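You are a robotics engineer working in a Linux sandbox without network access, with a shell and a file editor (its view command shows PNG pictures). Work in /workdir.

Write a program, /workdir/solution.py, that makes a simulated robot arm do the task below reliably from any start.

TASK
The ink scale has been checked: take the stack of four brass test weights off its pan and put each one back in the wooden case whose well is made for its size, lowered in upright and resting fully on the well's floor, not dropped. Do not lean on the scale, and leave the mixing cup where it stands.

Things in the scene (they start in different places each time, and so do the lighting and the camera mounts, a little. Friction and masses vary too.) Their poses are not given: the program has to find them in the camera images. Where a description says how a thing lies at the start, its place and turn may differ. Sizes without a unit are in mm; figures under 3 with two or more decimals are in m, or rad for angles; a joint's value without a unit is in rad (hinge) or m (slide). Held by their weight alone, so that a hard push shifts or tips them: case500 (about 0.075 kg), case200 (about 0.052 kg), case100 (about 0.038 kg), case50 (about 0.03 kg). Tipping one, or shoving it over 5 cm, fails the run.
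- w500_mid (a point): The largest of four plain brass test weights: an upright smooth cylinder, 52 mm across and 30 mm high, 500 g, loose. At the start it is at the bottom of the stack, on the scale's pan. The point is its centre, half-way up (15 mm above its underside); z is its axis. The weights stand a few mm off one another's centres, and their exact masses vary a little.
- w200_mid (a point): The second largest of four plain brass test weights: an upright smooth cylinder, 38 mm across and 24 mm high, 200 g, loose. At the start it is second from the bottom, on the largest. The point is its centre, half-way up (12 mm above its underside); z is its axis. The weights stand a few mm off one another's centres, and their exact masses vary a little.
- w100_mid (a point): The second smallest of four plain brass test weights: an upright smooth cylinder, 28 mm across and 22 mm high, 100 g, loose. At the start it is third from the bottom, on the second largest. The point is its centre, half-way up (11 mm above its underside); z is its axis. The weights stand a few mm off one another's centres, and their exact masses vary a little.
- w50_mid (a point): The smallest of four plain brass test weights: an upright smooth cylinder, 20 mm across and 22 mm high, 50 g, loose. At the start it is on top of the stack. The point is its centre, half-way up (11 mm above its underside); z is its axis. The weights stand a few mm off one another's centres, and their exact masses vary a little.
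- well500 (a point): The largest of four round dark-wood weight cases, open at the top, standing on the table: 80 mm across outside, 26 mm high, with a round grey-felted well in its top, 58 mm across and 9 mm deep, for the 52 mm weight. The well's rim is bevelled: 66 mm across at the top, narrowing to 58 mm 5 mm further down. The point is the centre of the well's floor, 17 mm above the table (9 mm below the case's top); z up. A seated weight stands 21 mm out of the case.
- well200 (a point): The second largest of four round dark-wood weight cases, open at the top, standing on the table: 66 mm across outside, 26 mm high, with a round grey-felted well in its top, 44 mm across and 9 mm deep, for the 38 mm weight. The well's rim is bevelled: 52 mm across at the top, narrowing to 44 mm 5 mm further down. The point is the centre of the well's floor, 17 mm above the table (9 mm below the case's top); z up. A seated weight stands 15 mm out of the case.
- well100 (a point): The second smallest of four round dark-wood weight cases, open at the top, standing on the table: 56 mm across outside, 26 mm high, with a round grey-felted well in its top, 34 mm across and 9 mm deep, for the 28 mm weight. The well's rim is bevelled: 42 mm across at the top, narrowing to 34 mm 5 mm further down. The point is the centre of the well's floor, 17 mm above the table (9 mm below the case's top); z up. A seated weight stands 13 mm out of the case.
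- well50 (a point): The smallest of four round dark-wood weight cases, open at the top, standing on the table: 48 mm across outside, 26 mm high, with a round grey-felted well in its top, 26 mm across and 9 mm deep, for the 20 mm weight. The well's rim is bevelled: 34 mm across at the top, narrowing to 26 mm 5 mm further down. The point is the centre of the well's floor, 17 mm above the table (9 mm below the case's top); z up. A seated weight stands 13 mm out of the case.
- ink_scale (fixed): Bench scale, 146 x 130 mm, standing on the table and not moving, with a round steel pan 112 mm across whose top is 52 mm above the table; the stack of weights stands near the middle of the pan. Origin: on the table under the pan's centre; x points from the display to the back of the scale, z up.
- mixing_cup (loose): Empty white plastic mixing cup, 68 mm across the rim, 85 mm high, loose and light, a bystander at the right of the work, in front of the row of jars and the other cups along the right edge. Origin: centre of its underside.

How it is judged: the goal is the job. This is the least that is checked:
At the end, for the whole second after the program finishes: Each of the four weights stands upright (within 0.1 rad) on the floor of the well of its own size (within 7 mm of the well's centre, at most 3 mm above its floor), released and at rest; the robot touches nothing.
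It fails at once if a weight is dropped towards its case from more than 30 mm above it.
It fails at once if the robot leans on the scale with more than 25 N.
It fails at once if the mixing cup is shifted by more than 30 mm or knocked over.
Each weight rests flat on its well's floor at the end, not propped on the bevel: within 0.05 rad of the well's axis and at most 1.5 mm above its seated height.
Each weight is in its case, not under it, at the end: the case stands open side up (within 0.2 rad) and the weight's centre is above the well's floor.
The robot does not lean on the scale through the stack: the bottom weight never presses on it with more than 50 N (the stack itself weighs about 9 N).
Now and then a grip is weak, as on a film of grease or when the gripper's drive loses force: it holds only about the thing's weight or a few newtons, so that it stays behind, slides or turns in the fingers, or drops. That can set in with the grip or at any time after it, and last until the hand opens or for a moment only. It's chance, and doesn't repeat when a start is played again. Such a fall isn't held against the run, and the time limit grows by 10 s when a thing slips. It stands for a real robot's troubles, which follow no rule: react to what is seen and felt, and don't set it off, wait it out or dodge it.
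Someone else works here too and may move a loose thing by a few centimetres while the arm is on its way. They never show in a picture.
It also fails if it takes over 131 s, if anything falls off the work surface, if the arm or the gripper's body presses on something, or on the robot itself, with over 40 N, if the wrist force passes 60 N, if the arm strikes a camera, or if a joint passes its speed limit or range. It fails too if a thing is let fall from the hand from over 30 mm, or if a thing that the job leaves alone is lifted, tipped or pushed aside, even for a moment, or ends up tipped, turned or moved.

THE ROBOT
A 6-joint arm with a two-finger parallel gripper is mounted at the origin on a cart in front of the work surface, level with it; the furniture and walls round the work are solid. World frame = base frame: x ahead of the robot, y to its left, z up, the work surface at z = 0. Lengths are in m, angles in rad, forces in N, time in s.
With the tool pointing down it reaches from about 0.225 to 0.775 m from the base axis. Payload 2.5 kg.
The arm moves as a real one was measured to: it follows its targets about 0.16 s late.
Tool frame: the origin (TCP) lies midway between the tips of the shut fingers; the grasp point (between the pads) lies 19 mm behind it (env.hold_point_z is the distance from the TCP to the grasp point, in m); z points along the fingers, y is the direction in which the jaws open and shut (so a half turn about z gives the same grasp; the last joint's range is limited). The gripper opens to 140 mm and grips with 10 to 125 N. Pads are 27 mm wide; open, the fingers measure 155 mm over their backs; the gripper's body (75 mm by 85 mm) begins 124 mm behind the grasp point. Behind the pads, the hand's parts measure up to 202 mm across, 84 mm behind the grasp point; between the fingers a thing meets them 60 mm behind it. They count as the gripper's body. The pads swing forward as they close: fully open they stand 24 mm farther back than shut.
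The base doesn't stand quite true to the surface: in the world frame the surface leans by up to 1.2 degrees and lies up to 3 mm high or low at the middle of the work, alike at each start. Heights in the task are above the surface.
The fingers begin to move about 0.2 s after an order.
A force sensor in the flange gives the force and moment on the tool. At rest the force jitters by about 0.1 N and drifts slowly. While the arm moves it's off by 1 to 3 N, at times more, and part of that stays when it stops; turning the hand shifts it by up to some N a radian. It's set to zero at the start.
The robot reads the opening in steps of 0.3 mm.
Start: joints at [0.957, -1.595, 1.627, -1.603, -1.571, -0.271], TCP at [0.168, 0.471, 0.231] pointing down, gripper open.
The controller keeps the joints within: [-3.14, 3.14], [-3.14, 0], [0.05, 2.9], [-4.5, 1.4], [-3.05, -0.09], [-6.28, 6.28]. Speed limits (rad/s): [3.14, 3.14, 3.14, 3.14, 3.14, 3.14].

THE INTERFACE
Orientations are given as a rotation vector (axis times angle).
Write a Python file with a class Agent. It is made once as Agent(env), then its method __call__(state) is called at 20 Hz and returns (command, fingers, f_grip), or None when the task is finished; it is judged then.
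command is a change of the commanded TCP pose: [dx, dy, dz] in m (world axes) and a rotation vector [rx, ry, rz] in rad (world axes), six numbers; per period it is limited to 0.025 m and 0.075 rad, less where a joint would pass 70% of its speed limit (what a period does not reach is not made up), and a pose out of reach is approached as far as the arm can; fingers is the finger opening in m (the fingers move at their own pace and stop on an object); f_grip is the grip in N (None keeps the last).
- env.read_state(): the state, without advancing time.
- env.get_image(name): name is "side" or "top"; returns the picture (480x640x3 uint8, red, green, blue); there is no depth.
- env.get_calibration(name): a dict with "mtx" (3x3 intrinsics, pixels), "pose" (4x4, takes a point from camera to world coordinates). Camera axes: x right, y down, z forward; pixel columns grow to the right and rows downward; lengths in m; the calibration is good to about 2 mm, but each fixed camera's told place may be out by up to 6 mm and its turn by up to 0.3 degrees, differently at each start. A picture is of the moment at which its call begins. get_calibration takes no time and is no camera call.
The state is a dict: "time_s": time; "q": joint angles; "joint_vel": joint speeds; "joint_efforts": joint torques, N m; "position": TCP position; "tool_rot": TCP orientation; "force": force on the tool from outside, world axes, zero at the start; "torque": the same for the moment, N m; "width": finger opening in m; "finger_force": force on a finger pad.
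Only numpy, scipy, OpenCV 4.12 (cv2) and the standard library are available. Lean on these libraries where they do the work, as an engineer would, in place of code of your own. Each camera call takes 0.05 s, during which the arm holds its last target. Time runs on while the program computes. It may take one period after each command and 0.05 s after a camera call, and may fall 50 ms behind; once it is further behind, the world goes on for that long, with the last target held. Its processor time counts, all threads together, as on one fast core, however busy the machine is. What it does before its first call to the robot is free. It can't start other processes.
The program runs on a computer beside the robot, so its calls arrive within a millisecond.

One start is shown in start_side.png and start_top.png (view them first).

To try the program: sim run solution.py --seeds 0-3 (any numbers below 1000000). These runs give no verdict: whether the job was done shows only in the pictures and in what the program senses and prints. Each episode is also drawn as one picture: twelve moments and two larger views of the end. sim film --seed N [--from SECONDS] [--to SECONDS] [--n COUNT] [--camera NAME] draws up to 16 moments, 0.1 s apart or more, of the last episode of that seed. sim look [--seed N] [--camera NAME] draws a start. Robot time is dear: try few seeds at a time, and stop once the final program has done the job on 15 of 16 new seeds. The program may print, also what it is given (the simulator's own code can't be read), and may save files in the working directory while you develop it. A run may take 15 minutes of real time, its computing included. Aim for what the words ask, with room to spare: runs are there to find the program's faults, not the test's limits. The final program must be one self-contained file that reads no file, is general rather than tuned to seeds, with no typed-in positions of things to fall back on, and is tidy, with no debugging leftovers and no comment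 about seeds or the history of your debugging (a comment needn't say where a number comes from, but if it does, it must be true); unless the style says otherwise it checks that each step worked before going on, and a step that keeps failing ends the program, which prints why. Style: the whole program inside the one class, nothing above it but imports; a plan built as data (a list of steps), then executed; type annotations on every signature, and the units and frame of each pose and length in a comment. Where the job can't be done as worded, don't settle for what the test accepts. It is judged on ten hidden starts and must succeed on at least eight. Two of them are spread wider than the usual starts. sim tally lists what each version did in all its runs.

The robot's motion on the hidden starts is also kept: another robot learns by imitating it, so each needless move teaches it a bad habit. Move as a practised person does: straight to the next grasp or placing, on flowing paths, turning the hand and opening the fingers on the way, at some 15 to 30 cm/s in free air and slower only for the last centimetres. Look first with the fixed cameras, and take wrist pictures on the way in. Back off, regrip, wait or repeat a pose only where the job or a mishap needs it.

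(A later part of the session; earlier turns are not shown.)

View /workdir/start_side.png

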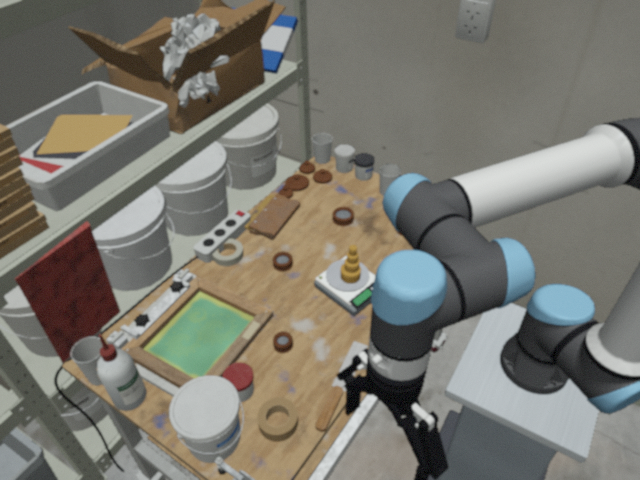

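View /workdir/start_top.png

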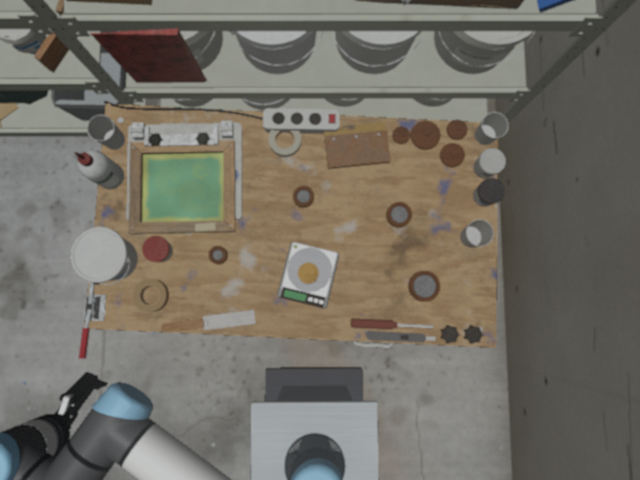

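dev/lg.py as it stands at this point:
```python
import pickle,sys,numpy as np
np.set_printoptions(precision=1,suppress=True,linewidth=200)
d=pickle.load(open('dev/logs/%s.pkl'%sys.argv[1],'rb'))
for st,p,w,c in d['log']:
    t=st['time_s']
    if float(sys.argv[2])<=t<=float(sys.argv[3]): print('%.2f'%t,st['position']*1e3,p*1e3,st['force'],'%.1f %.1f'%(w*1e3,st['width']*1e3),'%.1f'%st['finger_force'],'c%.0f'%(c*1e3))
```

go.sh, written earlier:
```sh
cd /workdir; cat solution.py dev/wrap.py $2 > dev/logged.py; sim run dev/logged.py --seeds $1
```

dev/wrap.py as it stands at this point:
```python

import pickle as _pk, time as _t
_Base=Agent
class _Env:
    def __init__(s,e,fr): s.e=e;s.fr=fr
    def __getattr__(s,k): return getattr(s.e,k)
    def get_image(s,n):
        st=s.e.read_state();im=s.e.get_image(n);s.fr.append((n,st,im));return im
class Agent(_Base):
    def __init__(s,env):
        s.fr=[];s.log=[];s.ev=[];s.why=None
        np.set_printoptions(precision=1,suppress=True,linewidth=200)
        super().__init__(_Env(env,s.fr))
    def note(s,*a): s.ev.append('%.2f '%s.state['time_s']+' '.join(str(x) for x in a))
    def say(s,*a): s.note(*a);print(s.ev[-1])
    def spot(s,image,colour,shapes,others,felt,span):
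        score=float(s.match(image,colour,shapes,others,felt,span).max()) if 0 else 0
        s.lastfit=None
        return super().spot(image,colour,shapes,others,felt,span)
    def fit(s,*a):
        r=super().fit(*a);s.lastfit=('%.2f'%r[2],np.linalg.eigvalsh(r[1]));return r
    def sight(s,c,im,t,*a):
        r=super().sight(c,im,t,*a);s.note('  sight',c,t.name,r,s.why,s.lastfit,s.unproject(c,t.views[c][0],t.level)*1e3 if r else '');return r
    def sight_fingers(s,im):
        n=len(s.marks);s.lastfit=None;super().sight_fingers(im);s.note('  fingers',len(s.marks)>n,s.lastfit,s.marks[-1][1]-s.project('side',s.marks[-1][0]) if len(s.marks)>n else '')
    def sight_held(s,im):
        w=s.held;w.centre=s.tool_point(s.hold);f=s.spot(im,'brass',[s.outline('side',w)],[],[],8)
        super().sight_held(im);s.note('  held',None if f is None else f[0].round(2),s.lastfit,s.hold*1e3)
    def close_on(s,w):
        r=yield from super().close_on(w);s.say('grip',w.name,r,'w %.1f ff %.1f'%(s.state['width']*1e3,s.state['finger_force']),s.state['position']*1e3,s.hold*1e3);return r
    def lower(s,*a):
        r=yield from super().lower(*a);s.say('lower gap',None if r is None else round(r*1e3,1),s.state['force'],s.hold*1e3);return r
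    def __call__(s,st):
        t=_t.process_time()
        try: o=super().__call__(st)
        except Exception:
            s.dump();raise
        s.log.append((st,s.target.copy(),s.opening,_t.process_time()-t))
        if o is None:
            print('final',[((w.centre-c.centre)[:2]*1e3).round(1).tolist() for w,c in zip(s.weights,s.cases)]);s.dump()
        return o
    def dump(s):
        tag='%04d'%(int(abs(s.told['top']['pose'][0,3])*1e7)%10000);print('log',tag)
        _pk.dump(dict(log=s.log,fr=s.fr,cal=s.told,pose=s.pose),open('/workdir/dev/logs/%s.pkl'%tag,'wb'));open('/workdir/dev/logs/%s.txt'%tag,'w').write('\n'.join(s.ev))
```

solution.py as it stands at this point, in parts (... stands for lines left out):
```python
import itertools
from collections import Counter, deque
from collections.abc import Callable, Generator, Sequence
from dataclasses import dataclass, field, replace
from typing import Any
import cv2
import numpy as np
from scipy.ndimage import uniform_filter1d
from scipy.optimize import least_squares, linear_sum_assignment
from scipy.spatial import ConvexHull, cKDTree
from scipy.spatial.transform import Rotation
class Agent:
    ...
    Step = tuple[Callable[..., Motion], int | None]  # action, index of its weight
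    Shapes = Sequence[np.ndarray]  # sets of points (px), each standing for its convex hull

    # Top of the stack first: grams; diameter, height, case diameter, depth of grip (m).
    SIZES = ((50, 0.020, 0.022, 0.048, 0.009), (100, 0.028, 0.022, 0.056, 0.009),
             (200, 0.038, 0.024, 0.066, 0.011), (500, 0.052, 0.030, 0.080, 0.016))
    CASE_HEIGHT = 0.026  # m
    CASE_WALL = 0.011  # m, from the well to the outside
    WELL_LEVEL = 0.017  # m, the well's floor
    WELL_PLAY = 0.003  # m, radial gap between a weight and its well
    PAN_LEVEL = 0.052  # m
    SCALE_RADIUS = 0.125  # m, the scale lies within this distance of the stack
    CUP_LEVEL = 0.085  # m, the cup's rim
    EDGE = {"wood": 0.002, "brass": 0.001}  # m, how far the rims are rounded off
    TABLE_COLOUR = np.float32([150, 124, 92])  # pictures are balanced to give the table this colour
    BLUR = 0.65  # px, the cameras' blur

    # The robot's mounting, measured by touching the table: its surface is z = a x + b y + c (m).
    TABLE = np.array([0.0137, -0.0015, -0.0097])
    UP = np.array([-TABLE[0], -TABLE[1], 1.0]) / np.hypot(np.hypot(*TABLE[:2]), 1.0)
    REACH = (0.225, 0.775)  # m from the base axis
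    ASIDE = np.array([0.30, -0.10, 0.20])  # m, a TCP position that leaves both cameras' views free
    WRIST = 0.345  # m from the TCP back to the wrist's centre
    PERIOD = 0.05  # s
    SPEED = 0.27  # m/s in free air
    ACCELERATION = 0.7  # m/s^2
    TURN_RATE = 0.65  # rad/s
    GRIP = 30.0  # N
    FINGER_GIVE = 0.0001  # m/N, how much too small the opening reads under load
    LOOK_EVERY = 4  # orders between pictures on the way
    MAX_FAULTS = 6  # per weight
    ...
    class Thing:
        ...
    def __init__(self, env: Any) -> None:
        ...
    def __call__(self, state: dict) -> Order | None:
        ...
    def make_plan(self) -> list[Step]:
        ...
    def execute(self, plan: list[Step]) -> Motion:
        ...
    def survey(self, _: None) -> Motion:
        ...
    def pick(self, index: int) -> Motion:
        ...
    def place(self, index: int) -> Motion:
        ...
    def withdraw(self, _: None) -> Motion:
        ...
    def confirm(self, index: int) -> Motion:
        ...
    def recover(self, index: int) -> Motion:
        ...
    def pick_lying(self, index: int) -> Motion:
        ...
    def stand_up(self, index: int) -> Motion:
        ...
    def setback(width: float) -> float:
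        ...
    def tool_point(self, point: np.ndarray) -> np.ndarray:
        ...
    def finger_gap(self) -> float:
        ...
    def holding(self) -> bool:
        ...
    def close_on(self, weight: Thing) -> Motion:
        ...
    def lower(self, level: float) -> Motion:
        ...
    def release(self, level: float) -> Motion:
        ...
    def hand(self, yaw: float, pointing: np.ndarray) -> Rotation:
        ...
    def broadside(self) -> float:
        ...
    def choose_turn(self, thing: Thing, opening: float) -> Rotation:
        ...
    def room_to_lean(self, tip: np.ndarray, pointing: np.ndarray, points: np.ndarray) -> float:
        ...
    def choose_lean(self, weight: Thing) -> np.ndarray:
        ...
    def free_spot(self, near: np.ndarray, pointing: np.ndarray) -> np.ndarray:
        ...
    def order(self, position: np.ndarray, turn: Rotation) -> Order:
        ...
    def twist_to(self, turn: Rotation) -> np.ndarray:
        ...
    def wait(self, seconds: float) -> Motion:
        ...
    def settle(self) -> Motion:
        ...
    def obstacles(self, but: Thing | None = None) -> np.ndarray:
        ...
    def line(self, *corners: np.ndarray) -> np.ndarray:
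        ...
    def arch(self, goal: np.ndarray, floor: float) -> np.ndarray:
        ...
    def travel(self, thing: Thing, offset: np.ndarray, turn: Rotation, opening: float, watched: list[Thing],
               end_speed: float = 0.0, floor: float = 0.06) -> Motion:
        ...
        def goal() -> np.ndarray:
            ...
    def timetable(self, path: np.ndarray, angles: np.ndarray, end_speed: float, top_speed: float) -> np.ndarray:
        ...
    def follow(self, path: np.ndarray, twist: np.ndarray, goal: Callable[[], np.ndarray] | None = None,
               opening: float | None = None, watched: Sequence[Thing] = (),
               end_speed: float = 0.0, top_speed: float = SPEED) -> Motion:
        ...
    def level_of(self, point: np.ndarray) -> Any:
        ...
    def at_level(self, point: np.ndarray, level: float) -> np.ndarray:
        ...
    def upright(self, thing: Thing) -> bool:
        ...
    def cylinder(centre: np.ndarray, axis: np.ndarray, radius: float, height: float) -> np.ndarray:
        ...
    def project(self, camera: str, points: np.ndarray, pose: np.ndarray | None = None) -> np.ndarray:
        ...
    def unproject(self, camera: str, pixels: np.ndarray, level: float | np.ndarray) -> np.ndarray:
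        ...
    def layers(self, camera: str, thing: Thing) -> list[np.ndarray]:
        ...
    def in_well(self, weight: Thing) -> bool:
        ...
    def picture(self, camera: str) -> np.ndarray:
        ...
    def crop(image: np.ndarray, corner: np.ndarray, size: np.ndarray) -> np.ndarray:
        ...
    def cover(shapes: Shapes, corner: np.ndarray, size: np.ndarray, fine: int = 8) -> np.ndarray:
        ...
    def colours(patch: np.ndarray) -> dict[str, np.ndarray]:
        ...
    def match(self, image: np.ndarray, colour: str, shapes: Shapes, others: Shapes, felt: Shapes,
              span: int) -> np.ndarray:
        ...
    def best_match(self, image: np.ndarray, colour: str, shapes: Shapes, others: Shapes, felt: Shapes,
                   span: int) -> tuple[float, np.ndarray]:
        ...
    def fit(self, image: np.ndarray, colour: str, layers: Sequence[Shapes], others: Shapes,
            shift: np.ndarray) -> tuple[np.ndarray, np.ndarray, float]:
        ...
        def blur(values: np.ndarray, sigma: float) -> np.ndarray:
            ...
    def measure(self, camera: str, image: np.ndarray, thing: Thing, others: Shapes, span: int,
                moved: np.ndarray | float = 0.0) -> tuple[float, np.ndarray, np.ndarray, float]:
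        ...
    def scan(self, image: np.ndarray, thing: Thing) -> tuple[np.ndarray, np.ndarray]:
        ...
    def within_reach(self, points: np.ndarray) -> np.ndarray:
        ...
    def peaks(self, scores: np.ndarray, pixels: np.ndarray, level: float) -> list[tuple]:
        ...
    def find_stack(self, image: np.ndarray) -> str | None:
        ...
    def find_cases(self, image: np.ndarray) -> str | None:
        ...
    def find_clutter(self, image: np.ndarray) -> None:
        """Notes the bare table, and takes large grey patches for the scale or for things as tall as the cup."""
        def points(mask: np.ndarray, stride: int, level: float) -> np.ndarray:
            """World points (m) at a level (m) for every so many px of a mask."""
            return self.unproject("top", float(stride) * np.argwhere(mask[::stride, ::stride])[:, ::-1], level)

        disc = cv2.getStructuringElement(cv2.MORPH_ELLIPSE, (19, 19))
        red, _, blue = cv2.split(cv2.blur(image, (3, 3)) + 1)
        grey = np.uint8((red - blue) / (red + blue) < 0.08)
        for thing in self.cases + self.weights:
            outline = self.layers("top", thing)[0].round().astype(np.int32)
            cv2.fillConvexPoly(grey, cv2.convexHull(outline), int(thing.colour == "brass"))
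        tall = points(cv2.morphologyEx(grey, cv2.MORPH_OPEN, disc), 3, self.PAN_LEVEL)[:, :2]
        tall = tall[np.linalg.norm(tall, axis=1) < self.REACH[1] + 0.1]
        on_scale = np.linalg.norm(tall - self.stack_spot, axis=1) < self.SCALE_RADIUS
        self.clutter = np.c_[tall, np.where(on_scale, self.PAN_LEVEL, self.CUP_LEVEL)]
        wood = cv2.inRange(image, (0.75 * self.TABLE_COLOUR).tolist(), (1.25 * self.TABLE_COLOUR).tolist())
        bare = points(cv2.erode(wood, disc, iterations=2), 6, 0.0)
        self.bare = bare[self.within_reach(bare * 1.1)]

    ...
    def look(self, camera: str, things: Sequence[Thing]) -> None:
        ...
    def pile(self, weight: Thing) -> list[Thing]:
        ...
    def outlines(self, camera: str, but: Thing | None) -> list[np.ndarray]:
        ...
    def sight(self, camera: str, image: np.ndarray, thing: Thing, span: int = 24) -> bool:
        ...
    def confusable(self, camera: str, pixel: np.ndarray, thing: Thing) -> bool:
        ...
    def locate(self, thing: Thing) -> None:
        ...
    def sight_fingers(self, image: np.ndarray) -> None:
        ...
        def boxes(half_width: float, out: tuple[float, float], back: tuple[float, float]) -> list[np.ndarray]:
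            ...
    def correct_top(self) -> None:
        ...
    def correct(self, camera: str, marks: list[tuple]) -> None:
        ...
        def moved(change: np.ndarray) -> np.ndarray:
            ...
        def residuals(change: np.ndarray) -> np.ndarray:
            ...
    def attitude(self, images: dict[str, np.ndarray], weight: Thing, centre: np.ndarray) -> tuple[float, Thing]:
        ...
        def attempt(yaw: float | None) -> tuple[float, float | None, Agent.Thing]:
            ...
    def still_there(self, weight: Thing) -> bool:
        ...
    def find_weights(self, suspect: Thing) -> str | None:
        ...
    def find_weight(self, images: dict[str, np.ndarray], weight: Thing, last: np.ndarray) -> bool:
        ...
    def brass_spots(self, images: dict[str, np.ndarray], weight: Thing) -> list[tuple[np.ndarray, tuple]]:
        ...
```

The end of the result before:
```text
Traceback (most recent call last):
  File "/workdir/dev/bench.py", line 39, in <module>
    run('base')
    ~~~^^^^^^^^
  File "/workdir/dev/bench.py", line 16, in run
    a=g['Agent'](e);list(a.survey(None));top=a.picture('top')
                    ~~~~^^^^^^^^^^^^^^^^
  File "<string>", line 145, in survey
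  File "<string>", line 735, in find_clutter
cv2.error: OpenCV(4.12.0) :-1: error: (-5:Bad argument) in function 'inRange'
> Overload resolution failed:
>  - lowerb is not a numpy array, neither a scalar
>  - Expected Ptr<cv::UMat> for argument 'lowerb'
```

```bash
cd /workdir; python3 - <<'E'
s=open('solution.py').read()
s=s.replace("cv2.inRange(image, (0.75 * self.TABLE_COLOUR).tolist(), (1.25 * self.TABLE_COLOUR).tolist())","np.uint8((np.abs(image / self.TABLE_COLOUR - 1) < 0.25).all(2))")
open('solution.py','w').write(s)
E
OMP_NUM_THREADS=1 python3 dev/bench.py
```

```text
base | fing 101/103 [0.08 0.2  0.29 0.16 0.38 0.96] | case top 0.098 side 0.120 [0.16 0.31] dis 0.22 | w500 [0.11 0.12 0.1 ] [-0.04 -0.31 -0.04  0.43  0.35 -0.46] | w50 0.11 0.79 4.1ms
edge.001 | fing 101/103 [0.08 0.2  0.29 0.16 0.38 0.96] | case top 0.094 side 0.144 [0.19 0.39] dis 0.24 | w500 [0.11 0.12 0.1 ] [-0.1  -0.36 -0.11  0.56  0.25 -0.19] | w50 0.11 0.79 4.1ms
edge.003 | fing 101/103 [0.08 0.2  0.29 0.16 0.38 0.96] | case top 0.101 side 0.111 [0.1  0.25] dis 0.19 | w500 [0.11 0.12 0.1 ] [ 0.04 -0.3  -0.02  0.45  0.59 -0.4 ] | w50 0.11 0.78 4.0ms
bedge.0 | fing 101/103 [0.08 0.2  0.29 0.16 0.38 0.96] | case top 0.098 side 0.120 [0.16 0.31] dis 0.22 | w500 [0.13 0.17 0.13] [ 0.13 -0.16  0.16  0.13  0.51 -0.66] | w50 0.11 0.79 4.0ms
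bedge.002 | fing 101/103 [0.08 0.2  0.29 0.16 0.38 0.96] | case top 0.098 side 0.120 [0.16 0.31] dis 0.22 | w500 [0.1  0.09 0.09] [-0.21 -0.27 -0.12  0.46  0.26 -0.35] | w50 0.12 0.74 4.1ms
felt.005 | fing 101/103 [0.08 0.2  0.29 0.16 0.38 0.96] | case top 0.097 side 0.114 [0.12 0.35] dis 0.19 | w500 [0.11 0.12 0.1 ] [-0.15 -0.13 -0.14  0.67  0.38 -0.22] | w50 0.11 0.80 4.0ms
felt.006 | fing 101/103 [0.08 0.2  0.29 0.16 0.38 0.96] | case top 0.098 side 0.116 [0.14 0.29] dis 0.22 | w500 [0.11 0.12 0.1 ] [-0.14 -0.26 -0.13  0.55  0.38 -0.39] | w50 0.11 0.79 4.1ms
felt.008 | fing 101/103 [0.08 0.2  0.29 0.16 0.38 0.96] | case top 0.099 side 0.125 [0.15 0.31] dis 0.20 | w500 [0.11 0.12 0.1 ] [ 0.03 -0.34 -0.08  0.43  0.27 -0.4 ] | w50 0.11 0.79 4.5ms
wall12 | fing 101/103 [0.08 0.2  0.29 0.16 0.38 0.96] | case top 0.087 side 0.103 [0.12 0.28] dis 0.23 | w500 [0.11 0.12 0.1 ] [-0.1  -0.24 -0.03  0.47  0.44 -0.32] | w50 0.11 0.78 4.4ms
wall10 | fing 101/103 [0.08 0.2  0.29 0.16 0.38 0.96] | case top 0.135 side 0.144 [0.13 0.41] dis 0.26 | w500 [0.11 0.12 0.1 ] [-0.02 -0.32  0.03  0.33  0.17 -0.55] | w50 0.11 0.78 4.4ms
blur.55 | fing 101/103 [0.08 0.19 0.3  0.18 0.38 0.85] | case top 0.109 side 0.136 [0.16 0.34] dis 0.25 | w500 [0.12 0.13 0.12] [ 0.04 -0.47 -0.05  0.44  0.25 -0.55] | w50 0.13 0.74 4.2ms
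blur.75 | fing 100/103 [0.08 0.18 0.29 0.16 0.42 1.01] | case top 0.093 side 0.112 [0.15 0.29] dis 0.21 | w500 [0.1  0.11 0.09] [-0.1  -0.23 -0.02  0.47  0.41 -0.44] | w50 0.10 0.82 4.0ms
tint2.2 | fing 100/103 [0.08 0.2  0.31 0.17 0.39 1.04] | case top 0.101 side 0.128 [0.16 0.32] dis 0.22 | w500 [0.12 0.12 0.11] [-0.12 -0.28 -0.12  0.55  0.34 -0.39] | w50 0.11 0.74 3.7ms
tint1.2 | fing 101/103 [0.08 0.18 0.29 0.14 0.39 0.89] | case top 0.095 side 0.112 [0.14 0.33] dis 0.23 | w500 [0.1  0.11 0.09] [ 0.01 -0.36  0.06  0.27  0.38 -0.55] | w50 0.10 0.82 3.6ms
```

```bash
cd /workdir; sed -i 's/CASE_WALL = 0.011  # m, from the well to the outside/CASE_WALL = 0.012  # m, from the felt to the outside/; s/"wood": 0.002, "brass": 0.001}/"wood": 0.0025, "brass": 0.0015}/; s/BLUR = 0.65 /BLUR = 0.7 /; s/, 1\.6)/, 1.4)/g' solution.py
cat > dev/wrap.py <<'E'

import pickle as _pk, time as _t
_Base=Agent
class _Env:
    def __init__(s,e,fr): s.e=e;s.fr=fr
    def __getattr__(s,k): return getattr(s.e,k)
    def get_image(s,n):
        st=s.e.read_state();im=s.e.get_image(n);s.fr.append((n,st,im));return im
class Agent(_Base):
    def __init__(s,env):
        s.fr=[];s.log=[];s.ev=[];s.gaps=[];s.snaps=[]
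        np.set_printoptions(precision=1,suppress=True,linewidth=200)
        super().__init__(_Env(env,s.fr))
    def note(s,*a): s.ev.append('%.2f '%s.state['time_s']+' '.join(str(x) for x in a))
    def say(s,*a): s.note(*a);print(s.ev[-1])
    def measure(s,*a):
        r=super().measure(*a);s.why='%.2f %.2f %s'%(r[0],r[3],np.linalg.eigvalsh(r[2]));return r
    def sight(s,c,im,t,*a):
        r=super().sight(c,im,t,*a);s.note('  sight',c,t.name,r,s.why,s.unproject(c,t.views[c][0],t.level)*1e3 if r else '');return r
    def attitude(s,ims,w,c):
        r=super().attitude(ims,w,c);s.say('  attitude',list(ims),w.name,c*1e3,'mis %.2f'%r[0],(r[1].axis*100).round());return r
    def find_weights(s,w):
        s.snaps.append((s.state['time_s'],s.weights.index(w),[(x.centre,x.level,x.axis,x.done) for x in s.weights+s.cases]))
        r=super().find_weights(w);s.say('found',r,[(x.centre*1e3,round(x.level*1e3,1),x.done) for x in s.weights]);return r
    def close_on(s,w):
        v=list(w.views);r=yield from super().close_on(w);(s.note if r is None and s.state['finger_force']>25 and 'side' in v else s.say)('grip',w.name,v,r,'w %.1f ff %.1f'%(s.state['width']*1e3,s.state['finger_force']),s.state['position']*1e3,s.hold*1e3);return r
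    def lower(s,*a):
        r=yield from super().lower(*a);g=None if r is None else round(float(r)*1e3,1);s.gaps.append(g);s.note('lower gap',g,s.state['force'],s.state['finger_force']);return r
    def execute(s,plan):
        yield from super().execute(plan)
        print('done at %.1f'%s.state['time_s'],'gaps',s.gaps,'min grip',[int(x) for x in s.weak()])
        yield from s.follow(s.arch(s.ASIDE,.1),np.zeros(3));yield from s.wait(.4)
        im=s.picture('top');s.picture('side');o=[]
        for w,c in zip(s.weights,s.cases):
            a=s.measure('top',im,w,[],5);b=s.measure('top',im,c,[],5)
            d=(s.unproject('top',a[1],w.level)-s.unproject('top',b[1],c.level))[:2]*1e3;o.append('%s(%.2f)'%(d,a[3]))
        print('top-view offsets mm',*o)
    def weak(s): return [st['finger_force'] for (st,p,w,c),(s0,*_) in zip(s.log[1:],s.log) if w==0 and s0['finger_force']>25 and st['finger_force']<=25]
    def __call__(s,st):
        t=_t.process_time()
        try: o=super().__call__(st)
        except Exception:
            s.dump();raise
        s.log.append((st,s.target.copy(),s.opening,_t.process_time()-t))
        if o is None: s.dump()
        return o
    def dump(s):
        tag='%04d'%(int(abs(s.told['top']['pose'][0,3])*1e7)%10000);print('log',tag)
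        _pk.dump(dict(log=s.log,fr=s.fr,cal=s.told,pose=s.pose,snaps=s.snaps),open('/workdir/dev/logs/%s.pkl'%tag,'wb'));open('/workdir/dev/logs/%s.txt'%tag,'w').write('\n'.join(s.ev))
E
mkdir -p dev/old; cp dev/logs/*.pkl dev/old/; sed -i 's#dev/logs/#dev/old/#' dev/bench.py; bash dev/go.sh 2-7
```

```text
seed 2: ran (29.17 s, 0.07 s of it while the program computed)
  peaks (forces smoothed over 0.04 s; joint_speed as a share of its limit): {'wrist_N': 8.27, 'joint_speed': 0.48}; upsets: ['case500 was moved 19 mm at 21.7 s']
  printed:
    All four weights are seated in their cases.
    done at 24.9 gaps [0.2, 0.4, 0.5, 0.6] min grip []
    top-view offsets mm [0.8 0.2](0.10) [-0.3 -0.2](0.07) [-0.9  0.2](0.07) [-0.7 -0.4](0.09)
    log 0615
seed 3: ran (27.54 s, 0.09 s of it while the program computed)
  peaks (forces smoothed over 0.04 s; joint_speed as a share of its limit): {'wrist_N': 7.56, 'joint_speed': 0.47}; upsets: ['case500 was moved 25 mm at 1.4 s']
  printed:
    At 22.7 s the 100 g weight was not seen in its well.
    25.50   attitude ['top', 'side'] 100 g weight [689.6 -42.9  24.8] mis 0.15 [ -1.   0. 100.]
    25.50 found None [(array([ 480.4, -192.4,   25.2]), 28.0, True), (array([687.3, -39.7,  29.3]), np.float64(29.5), np.True_), (array([581.3, -53. ,  27.3]), 29.0, True), (array([497.4, 278.2,  28.7]), 32.0, True)]
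    All four weights are seated in their cases.
    done at 25.6 gaps [0.1, 0.4, 0.3, 0.6] min grip []
    top-view offsets mm [-0.1 -1.9](0.10) [ 0.2 -0.7](0.09) [ 0.5 -0.7](0.08) [-0.8  0.7](0.10)
    log 3788
seed 4: ran (26.66 s, 0.06 s of it while the program computed)
  peaks (forces smoothed over 0.04 s; joint_speed as a share of its limit): {'wrist_N': 8.33, 'joint_speed': 0.46}
  printed:
    All four weights are seated in their cases.
    done at 22.9 gaps [0.1, 0.4, 0.4, 0.7] min grip []
    top-view offsets mm [-0.1 -0.7](0.10) [-0.7  0.5](0.08) [0.3 0.1](0.08) [-0.7 -0.2](0.10)
    log 1076
seed 5: ran (27.26 s, 0.06 s of it while the program computed)
  peaks (forces smoothed over 0.04 s; joint_speed as a share of its limit): {'wrist_N': 6.8, 'joint_speed': 0.46}
  printed:
    All four weights are seated in their cases.
    done at 23.8 gaps [0.2, 0.3, 0.5, 0.4] min grip []
    top-view offsets mm [ 0.6 -0.6](0.09) [0.1 0.6](0.08) [ 0.4 -0.7](0.08) [-0.3 -0.4](0.08)
    log 0758
seed 6: ran (26.65 s)
  peaks (forces smoothed over 0.04 s; joint_speed as a share of its limit): {'wrist_N': 7.94, 'joint_speed': 0.46}
  printed:
    All four weights are seated in their cases.
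    done at 23.1 gaps [0.1, 0.3, 0.3, 0.5] min grip []
    top-view offsets mm [ 0.  -0.6](0.14) [ 0.7 -0.7](0.10) [-0.1  0.9](0.08) [ 0.2 -1. ](0.09)
    log 0017
seed 7: ran (47.21 s, 0.46 s of it while the program computed)
  peaks (forces smoothed over 0.04 s; joint_speed as a share of its limit): {'wrist_N': 17.73, 'joint_speed': 0.44}
  printed:
    At 9.9 s the 100 g weight slipped from the fingers.
    11.10   attitude ['side'] 100 g weight [463.6  77.7 113.5] mis 0.14 [87. 50.  1.]
    13.10   attitude ['side'] 100 g weight [463.6  77.7 113.5] mis 0.14 [91. 42.  1.]
    13.10 found None [(array([ 623.5, -260.8,   27.2]), 28.0, True), (array([465.3,  74.9, 113.6]), np.float64(117.0), False), (array([451.6,  76.4,  90.4]), 94.0, False), (array([451.6,  76.4,  63.4]), 67.0, False)]
    At 24.9 s the 100 g weight was not felt to stand on the table.
    26.09   attitude ['side'] 100 g weight [505.5 -93.2   8.4] mis 0.33 [-26.  97.  -0.]
    29.94   attitude ['top', 'side'] 100 g weight [501.8 -94.7   6.3] mis 0.20 [ -1.   0. 100.]
    29.94 found None [(array([ 623.3, -260.7,   27.2]), 28.0, True), (array([504.8, -92. ,   8.4]), 11.0, False), (array([452.9,  76.8,  90.4]), 94.0, False), (array([452.9,  76.8,  63.4]), 67.0, False)]
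    32.23 grip 100 g weight ['top', 'side'] the fingers did not close on the 100 g weight w 20.2 ff 31.3 [504.8 -92.1  10.3] [0. 0. 0.]
    At 32.2 s the fingers did not close on the 100 g weight.
    33.48   attitude ['side'] 100 g weight [504.8 -92.1   8.4] mis 0.15 [ -1.   0. 100.]
    34.98 grip 100 g weight ['side'] the fingers did not close on the 100 g weight w 20.2 ff 31.3 [504.2 -92.6  10.1] [0. 0. 0.]
    At 35.0 s the fingers did not close on the 100 g weight.
    36.23   attitude ['side'] 100 g weight [504.2 -92.6   8.3] mis 0.15 [ -1.   0. 100.]
    37.73 grip 100 g weight ['side'] the fingers did not close on the 100 g weight w 20.2 ff 31.1 [503.9 -93.1  10.1] [0. 0. 0.]
    At 37.7 s the fingers did not close on the 100 g weight.
    38.98   attitude ['side'] 100 g weight [503.9 -93.1   8.3] mis 0.15 [87. 50.  1.]
    41.17   attitude ['top', 'side'] 100 g weight [500.9 -95.4   8.3] mis 0.19 [ -1.   0. 100.]
    41.17 found None [(array([ 623.5, -260.9,   27.2]), 28.0, True), (array([503.2, -93.3,   8.3]), 11.0, False), (array([452.9,  76.8,  90.4]), 94.0, False), (array([452.9,  76.8,  63.4]), 67.0, False)]
    43.46 grip 100 g weight ['top', 'side'] the fingers did not close on the 100 g weight w 20.2 ff 31.2 [503.2 -93.5  10.4] [0. 0. 0.]
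    Giving up: the fingers did not close on the 100 g weight.
    done at 43.5 gaps [0.2, 4.9] min grip [10]
    top-view offsets mm [-0.5 -0.3](0.07) [  38.1 -348. ](1.00) [-230.8   25.6](0.21) [ 14.  411.4](0.08)
    log 9587
seed 2 drawn, picture: /workdir/pics/film_19_2.png
seed 3 drawn, picture: /workdir/pics/film_19_3.png
seed 4 drawn, picture: /workdir/pics/film_19_4.png
seed 5 drawn, picture: /workdir/pics/film_19_5.png
seed 6 drawn, picture: /workdir/pics/film_19_6.png
seed 7 drawn, picture: /workdir/pics/film_19_7.png
6 run
```

```bash
cd /workdir; python3 dev/lg.py 9587 9.3 10.2; grep -E "weight" dev/logs/9587.txt | head -40 | cut -c1-140; grep "100 g" dev/logs/3788.txt | tail -12; python3 - <<'E'
import pickle,cv2,numpy as np
d=pickle.load(open('dev/logs/9587.pkl','rb'));o=[]
for tt,P in ((8.3,(.46,.077,.1)),(11.1,(.46,.077,.1)),(13.05,(.46,.077,.1)),(13.0,(.46,.077,.1)),(26.05,(.504,-.093,.01)),(29.9,(.504,-.093,.01)),(29.8,(.504,-.093,.01)),(33.45,(.504,-.093,.01))):
    n,st,im=min(d['fr'],key=lambda f:abs(f[1]['time_s']-tt));K,T=d['cal'][n]['mtx'],d['pose'][n];p=K@T[:3,:3].T@(P-T[:3,3]);u=p[:2]/p[2]
    c=cv2.resize(cv2.getRectSubPix(im,(56,56),(round(u[0])+.5,round(u[1])+.5)),None,fx=8,fy=8,interpolation=cv2.INTER_CUBIC);cv2.putText(c,'%.2f'%st['time_s'],(3,14),0,.5,(255,255,255));o.append(c)
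cv2.imwrite('dev/s.png',np.vstack([np.hstack(o[:4]),np.hstack(o[4:])])[...,::-1])
E
sim film --seed 7 --from 14 --to 26 --n 16
```

View /workdir/dev/s.png

```text
9.30 [463.6  77.7 117.3] [463.6  77.8 115.2] [-1.7  0.9  0.1] 0.0 51.9 0.0 c0
9.35 [463.5  77.7 116.4] [463.6  77.8 115.2] [-1.6  1.   0.1] 0.0 51.9 0.0 c0
9.40 [463.5  77.7 115.8] [463.6  77.8 115.2] [-1.8  1.   0.1] 0.0 51.9 0.0 c1
9.45 [463.6  77.7 115.6] [463.6  77.8 115.2] [-2.   1.1 -0. ] 0.0 42.2 0.0 c0
9.50 [463.6  77.7 115.4] [463.6  77.8 115.2] [-1.9  0.8  0.2] 0.0 29.6 0.0 c0
9.55 [463.8  77.7 115.6] [463.6  77.8 115.2] [-2.6  1.   4.3] 0.0 25.2 30.3 c0
9.60 [463.8  77.7 115.6] [463.6  77.8 116.2] [-2.7  1.2  4.9] 0.0 25.2 30.4 c8
9.65 [463.8  77.7 115.6] [463.6  77.8 118.8] [-2.9  0.9  4.8] 0.0 25.2 30.4 c0
9.70 [463.7  77.7 115.6] [463.6  77.8 123.1] [-1.3  1.  -0. ] 0.0 25.2 30.0 c0
9.75 [463.5  77.7 116.1] [463.6  78.1 129.2] [-1.6  1.2 -1.5] 0.0 25.2 29.9 c1
9.80 [463.4  77.8 117.7] [463.7  79.2 135.3] [-1.7  0.8 -1.9] 0.0 27.0 10.5 c0
9.85 [463.4  77.8 120.7] [463.9  81.3 139.3] [-1.1  1.1 -1.4] 0.0 27.2 4.7 c0
9.90 [463.5  78.1 124.9] [464.1  84.4 141.6] [-1.1  0.5 -0.8] 0.0 26.4 0.0 c0
9.95 [463.7  78.9 129.7] [464.1  84.4 141.6] [-1.3  0.3  0.4] 0.0 6.7 0.0 c0
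10.00 [463.9  80.3 134. ] [464.1  84.4 141.6] [-1.4  1.4  0.2] 0.0 0.3 0.0 c0
10.05 [464.1  81.8 137.2] [464.1  84.4 141.6] [-1.2  1.4  0.2] 0.0 0.0 0.0 c0
10.10 [464.2  82.9 139.2] [464.1  84.4 141.6] [-1.8  1.3  0.1] 0.0 0.0 0.0 c0
10.15 [464.2  83.6 140.3] [464.1  84.4 141.6] [-1.8  0.9 -0.4] 0.0 0.0 0.0 c0
10.20 [464.1  84.  140.9] [464.1  84.4 141.6] [-1.9  0.9 -0.5] 0.0 0.0 0.0 c0
0.00   sight top 500 g weight True 0.71 0.08 [44.5 44.8] [464.7  74.2  63.6]
0.55   sight side 50 g weight True 0.85 0.12 [22.9 30.2] [463.1  86.  135.5]
0.80   sight side 50 g weight True 0.88 0.10 [31.6 33.8] [463.5  85.9 135.5]
1.05   sight side 50 g weight False 0.60 0.32 [5.4 6.9] 
1.30   sight side 50 g weight False 0.25 1.00 [0. 0.] 
1.55   sight side 50 g weight False 0.17 1.00 [0. 0.] 
1.80   sight side 50 g weight True 0.70 0.21 [ 8.4 17.3] [465.3  80.7 135.6]
2.05   sight side 50 g weight True 0.82 0.16 [17.6 25.6] [464.9  80.9 135.5]
2.30   sight side 50 g weight True 0.83 0.13 [23.  29.6] [464.8  80.7 135.5]
2.55   sight side 50 g weight True 0.82 0.13 [23.  29.2] [464.8  80.7 135.5]
3.20 grip 50 g weight ['side'] None w 17.0 ff 31.5 [464.9  80.7 137.8] [ 0. -0.  2.]
7.25   sight side 100 g weight True 0.88 0.14 [23.4 32.3] [463.7  77.6 113.5]
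7.25   sight side 50 g weight True 0.77 0.13 [25.7 28.6] [ 624.1 -261.8   27.2]
7.50   sight side 100 g weight True 0.86 0.16 [20.3 29.1] [463.7  77.6 113.5]
7.50   sight side 50 g weight True 0.77 0.14 [24.6 28.6] [ 623.8 -261.6   27.2]
7.75   sight side 100 g weight True 0.86 0.15 [21.5 30.4] [463.7  77.7 113.5]
7.75   sight side 50 g weight True 0.76 0.12 [27.8 31.2] [ 623.7 -261.5   27.2]
8.00   sight side 100 g weight True 0.86 0.16 [20.1 28.7] [463.7  77.8 113.5]
8.00   sight side 50 g weight True 0.74 0.11 [29.9 32. ] [ 623.2 -261.1   27.2]
8.25   sight side 100 g weight True 0.86 0.15 [21.6 30.4] [463.8  77.8 113.5]
8.25   sight side 50 g weight True 0.74 0.11 [31.7 32.2] [ 623.7 -260.9   27.2]
8.50   sight side 100 g weight True 0.86 0.14 [22.2 31.1] [463.6  77.8 113.5]
8.50   sight side 50 g weight False 0.24 1.00 [0. 0.] 
8.75   sight side 100 g weight True 0.86 0.14 [22.4 31.1] [463.6  77.7 113.5]
8.75   sight side 50 g weight False 0.15 1.00 [0. 0.] 
9.60 grip 100 g weight ['side'] None w 25.2 ff 30.4 [463.8  77.7 115.6] [ 0.  -0.   1.7]
11.10   attitude ['side'] 100 g weight [463.6  77.7 113.5] mis 0.14 [87. 50.  1.]
13.10   attitude ['side'] 100 g weight [463.6  77.7 113.5] mis 0.14 [91. 42.  1.]
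13.72   sight side 100 g weight True 0.59 0.19 [15.8 18.6] [465.3  74.9 113.6]
13.97   sight side 100 g weight True 0.59 0.16 [18.7 22.2] [466.4  75.4 113.6]
14.22   sight side 100 g weight True 0.63 0.17 [17.7 21.6] [466.5  75.4 113.6]
14.47   sight side 100 g weight True 0.63 0.17 [17.8 21.2] [466.5  75.4 113.6]
14.72   sight side 100 g weight True 0.63 0.17 [17.3 21. ] [466.4  75.2 113.6]
14.97   sight side 100 g weight True 0.63 0.17 [18.4 22. ] [466.4  75.4 113.6]
15.22   sight side 100 g weight True 0.64 0.17 [17.3 21. ] [466.5  75.3 113.6]
15.47   sight side 100 g weight True 0.62 0.17 [17.7 21.6] [466.4  75.3 113.6]
15.72   sight side 100 g weight True 0.63 0.17 [17.6 21. ] [466.5  75.5 113.6]
15.97   sight side 100 g weight True 0.63 0.17 [18.4 22.4] [466.5  75.3 113.6]
16.22   sight side 100 g weight True 0.62 0.17 [17.4 21.4] [466.6  75.3 113.6]
18.42 grip 100 g weight ['side'] None w 25.2 ff 44.8 [466.4  74.8 111. ] [ 2.1  0.  -2.4]
17.25   sight side 100 g weight True 0.80 0.22 [14.8 20.9] [688.1 -41.   27.8]
17.50   sight side 100 g case True 0.60 0.09 [43.2 43.6] [688.  -39.3  12.8]
17.50   sight side 100 g weight True 0.78 0.22 [14.4 20.4] [688.2 -41.1  27.8]
17.75   sight side 100 g case True 0.61 0.09 [43.2 43.3] [687.9 -39.2  12.8]
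17.75   sight side 100 g weight True 0.79 0.22 [14.2 20.2] [688.2 -41.1  27.8]
22.70   sight side 100 g weight True 0.57 0.27 [ 9.9 13.8] [680.8 -43.   27.7]
22.70   sight side 100 g case False 0.25 1.00 [0. 0.] 
25.50   sight top 100 g case True 0.67 0.11 [41.4 42.2] [687.5 -38.9  12.8]
25.50   sight side 100 g case True 0.60 0.09 [43.2 43.5] [687.9 -39.   12.8]
25.50   attitude ['top', 'side'] 100 g weight [689.6 -42.9  24.8] mis 0.15 [ -1.   0. 100.]
25.64   sight side 100 g weight True 0.80 0.22 [14.3 20.4] [686.9 -39.8  29.3]
25.64   sight side 100 g case True 0.62 0.09 [43.  43.3] [688.  -39.2  12.8]
picture: /workdir/pics/part_0_7.png
```

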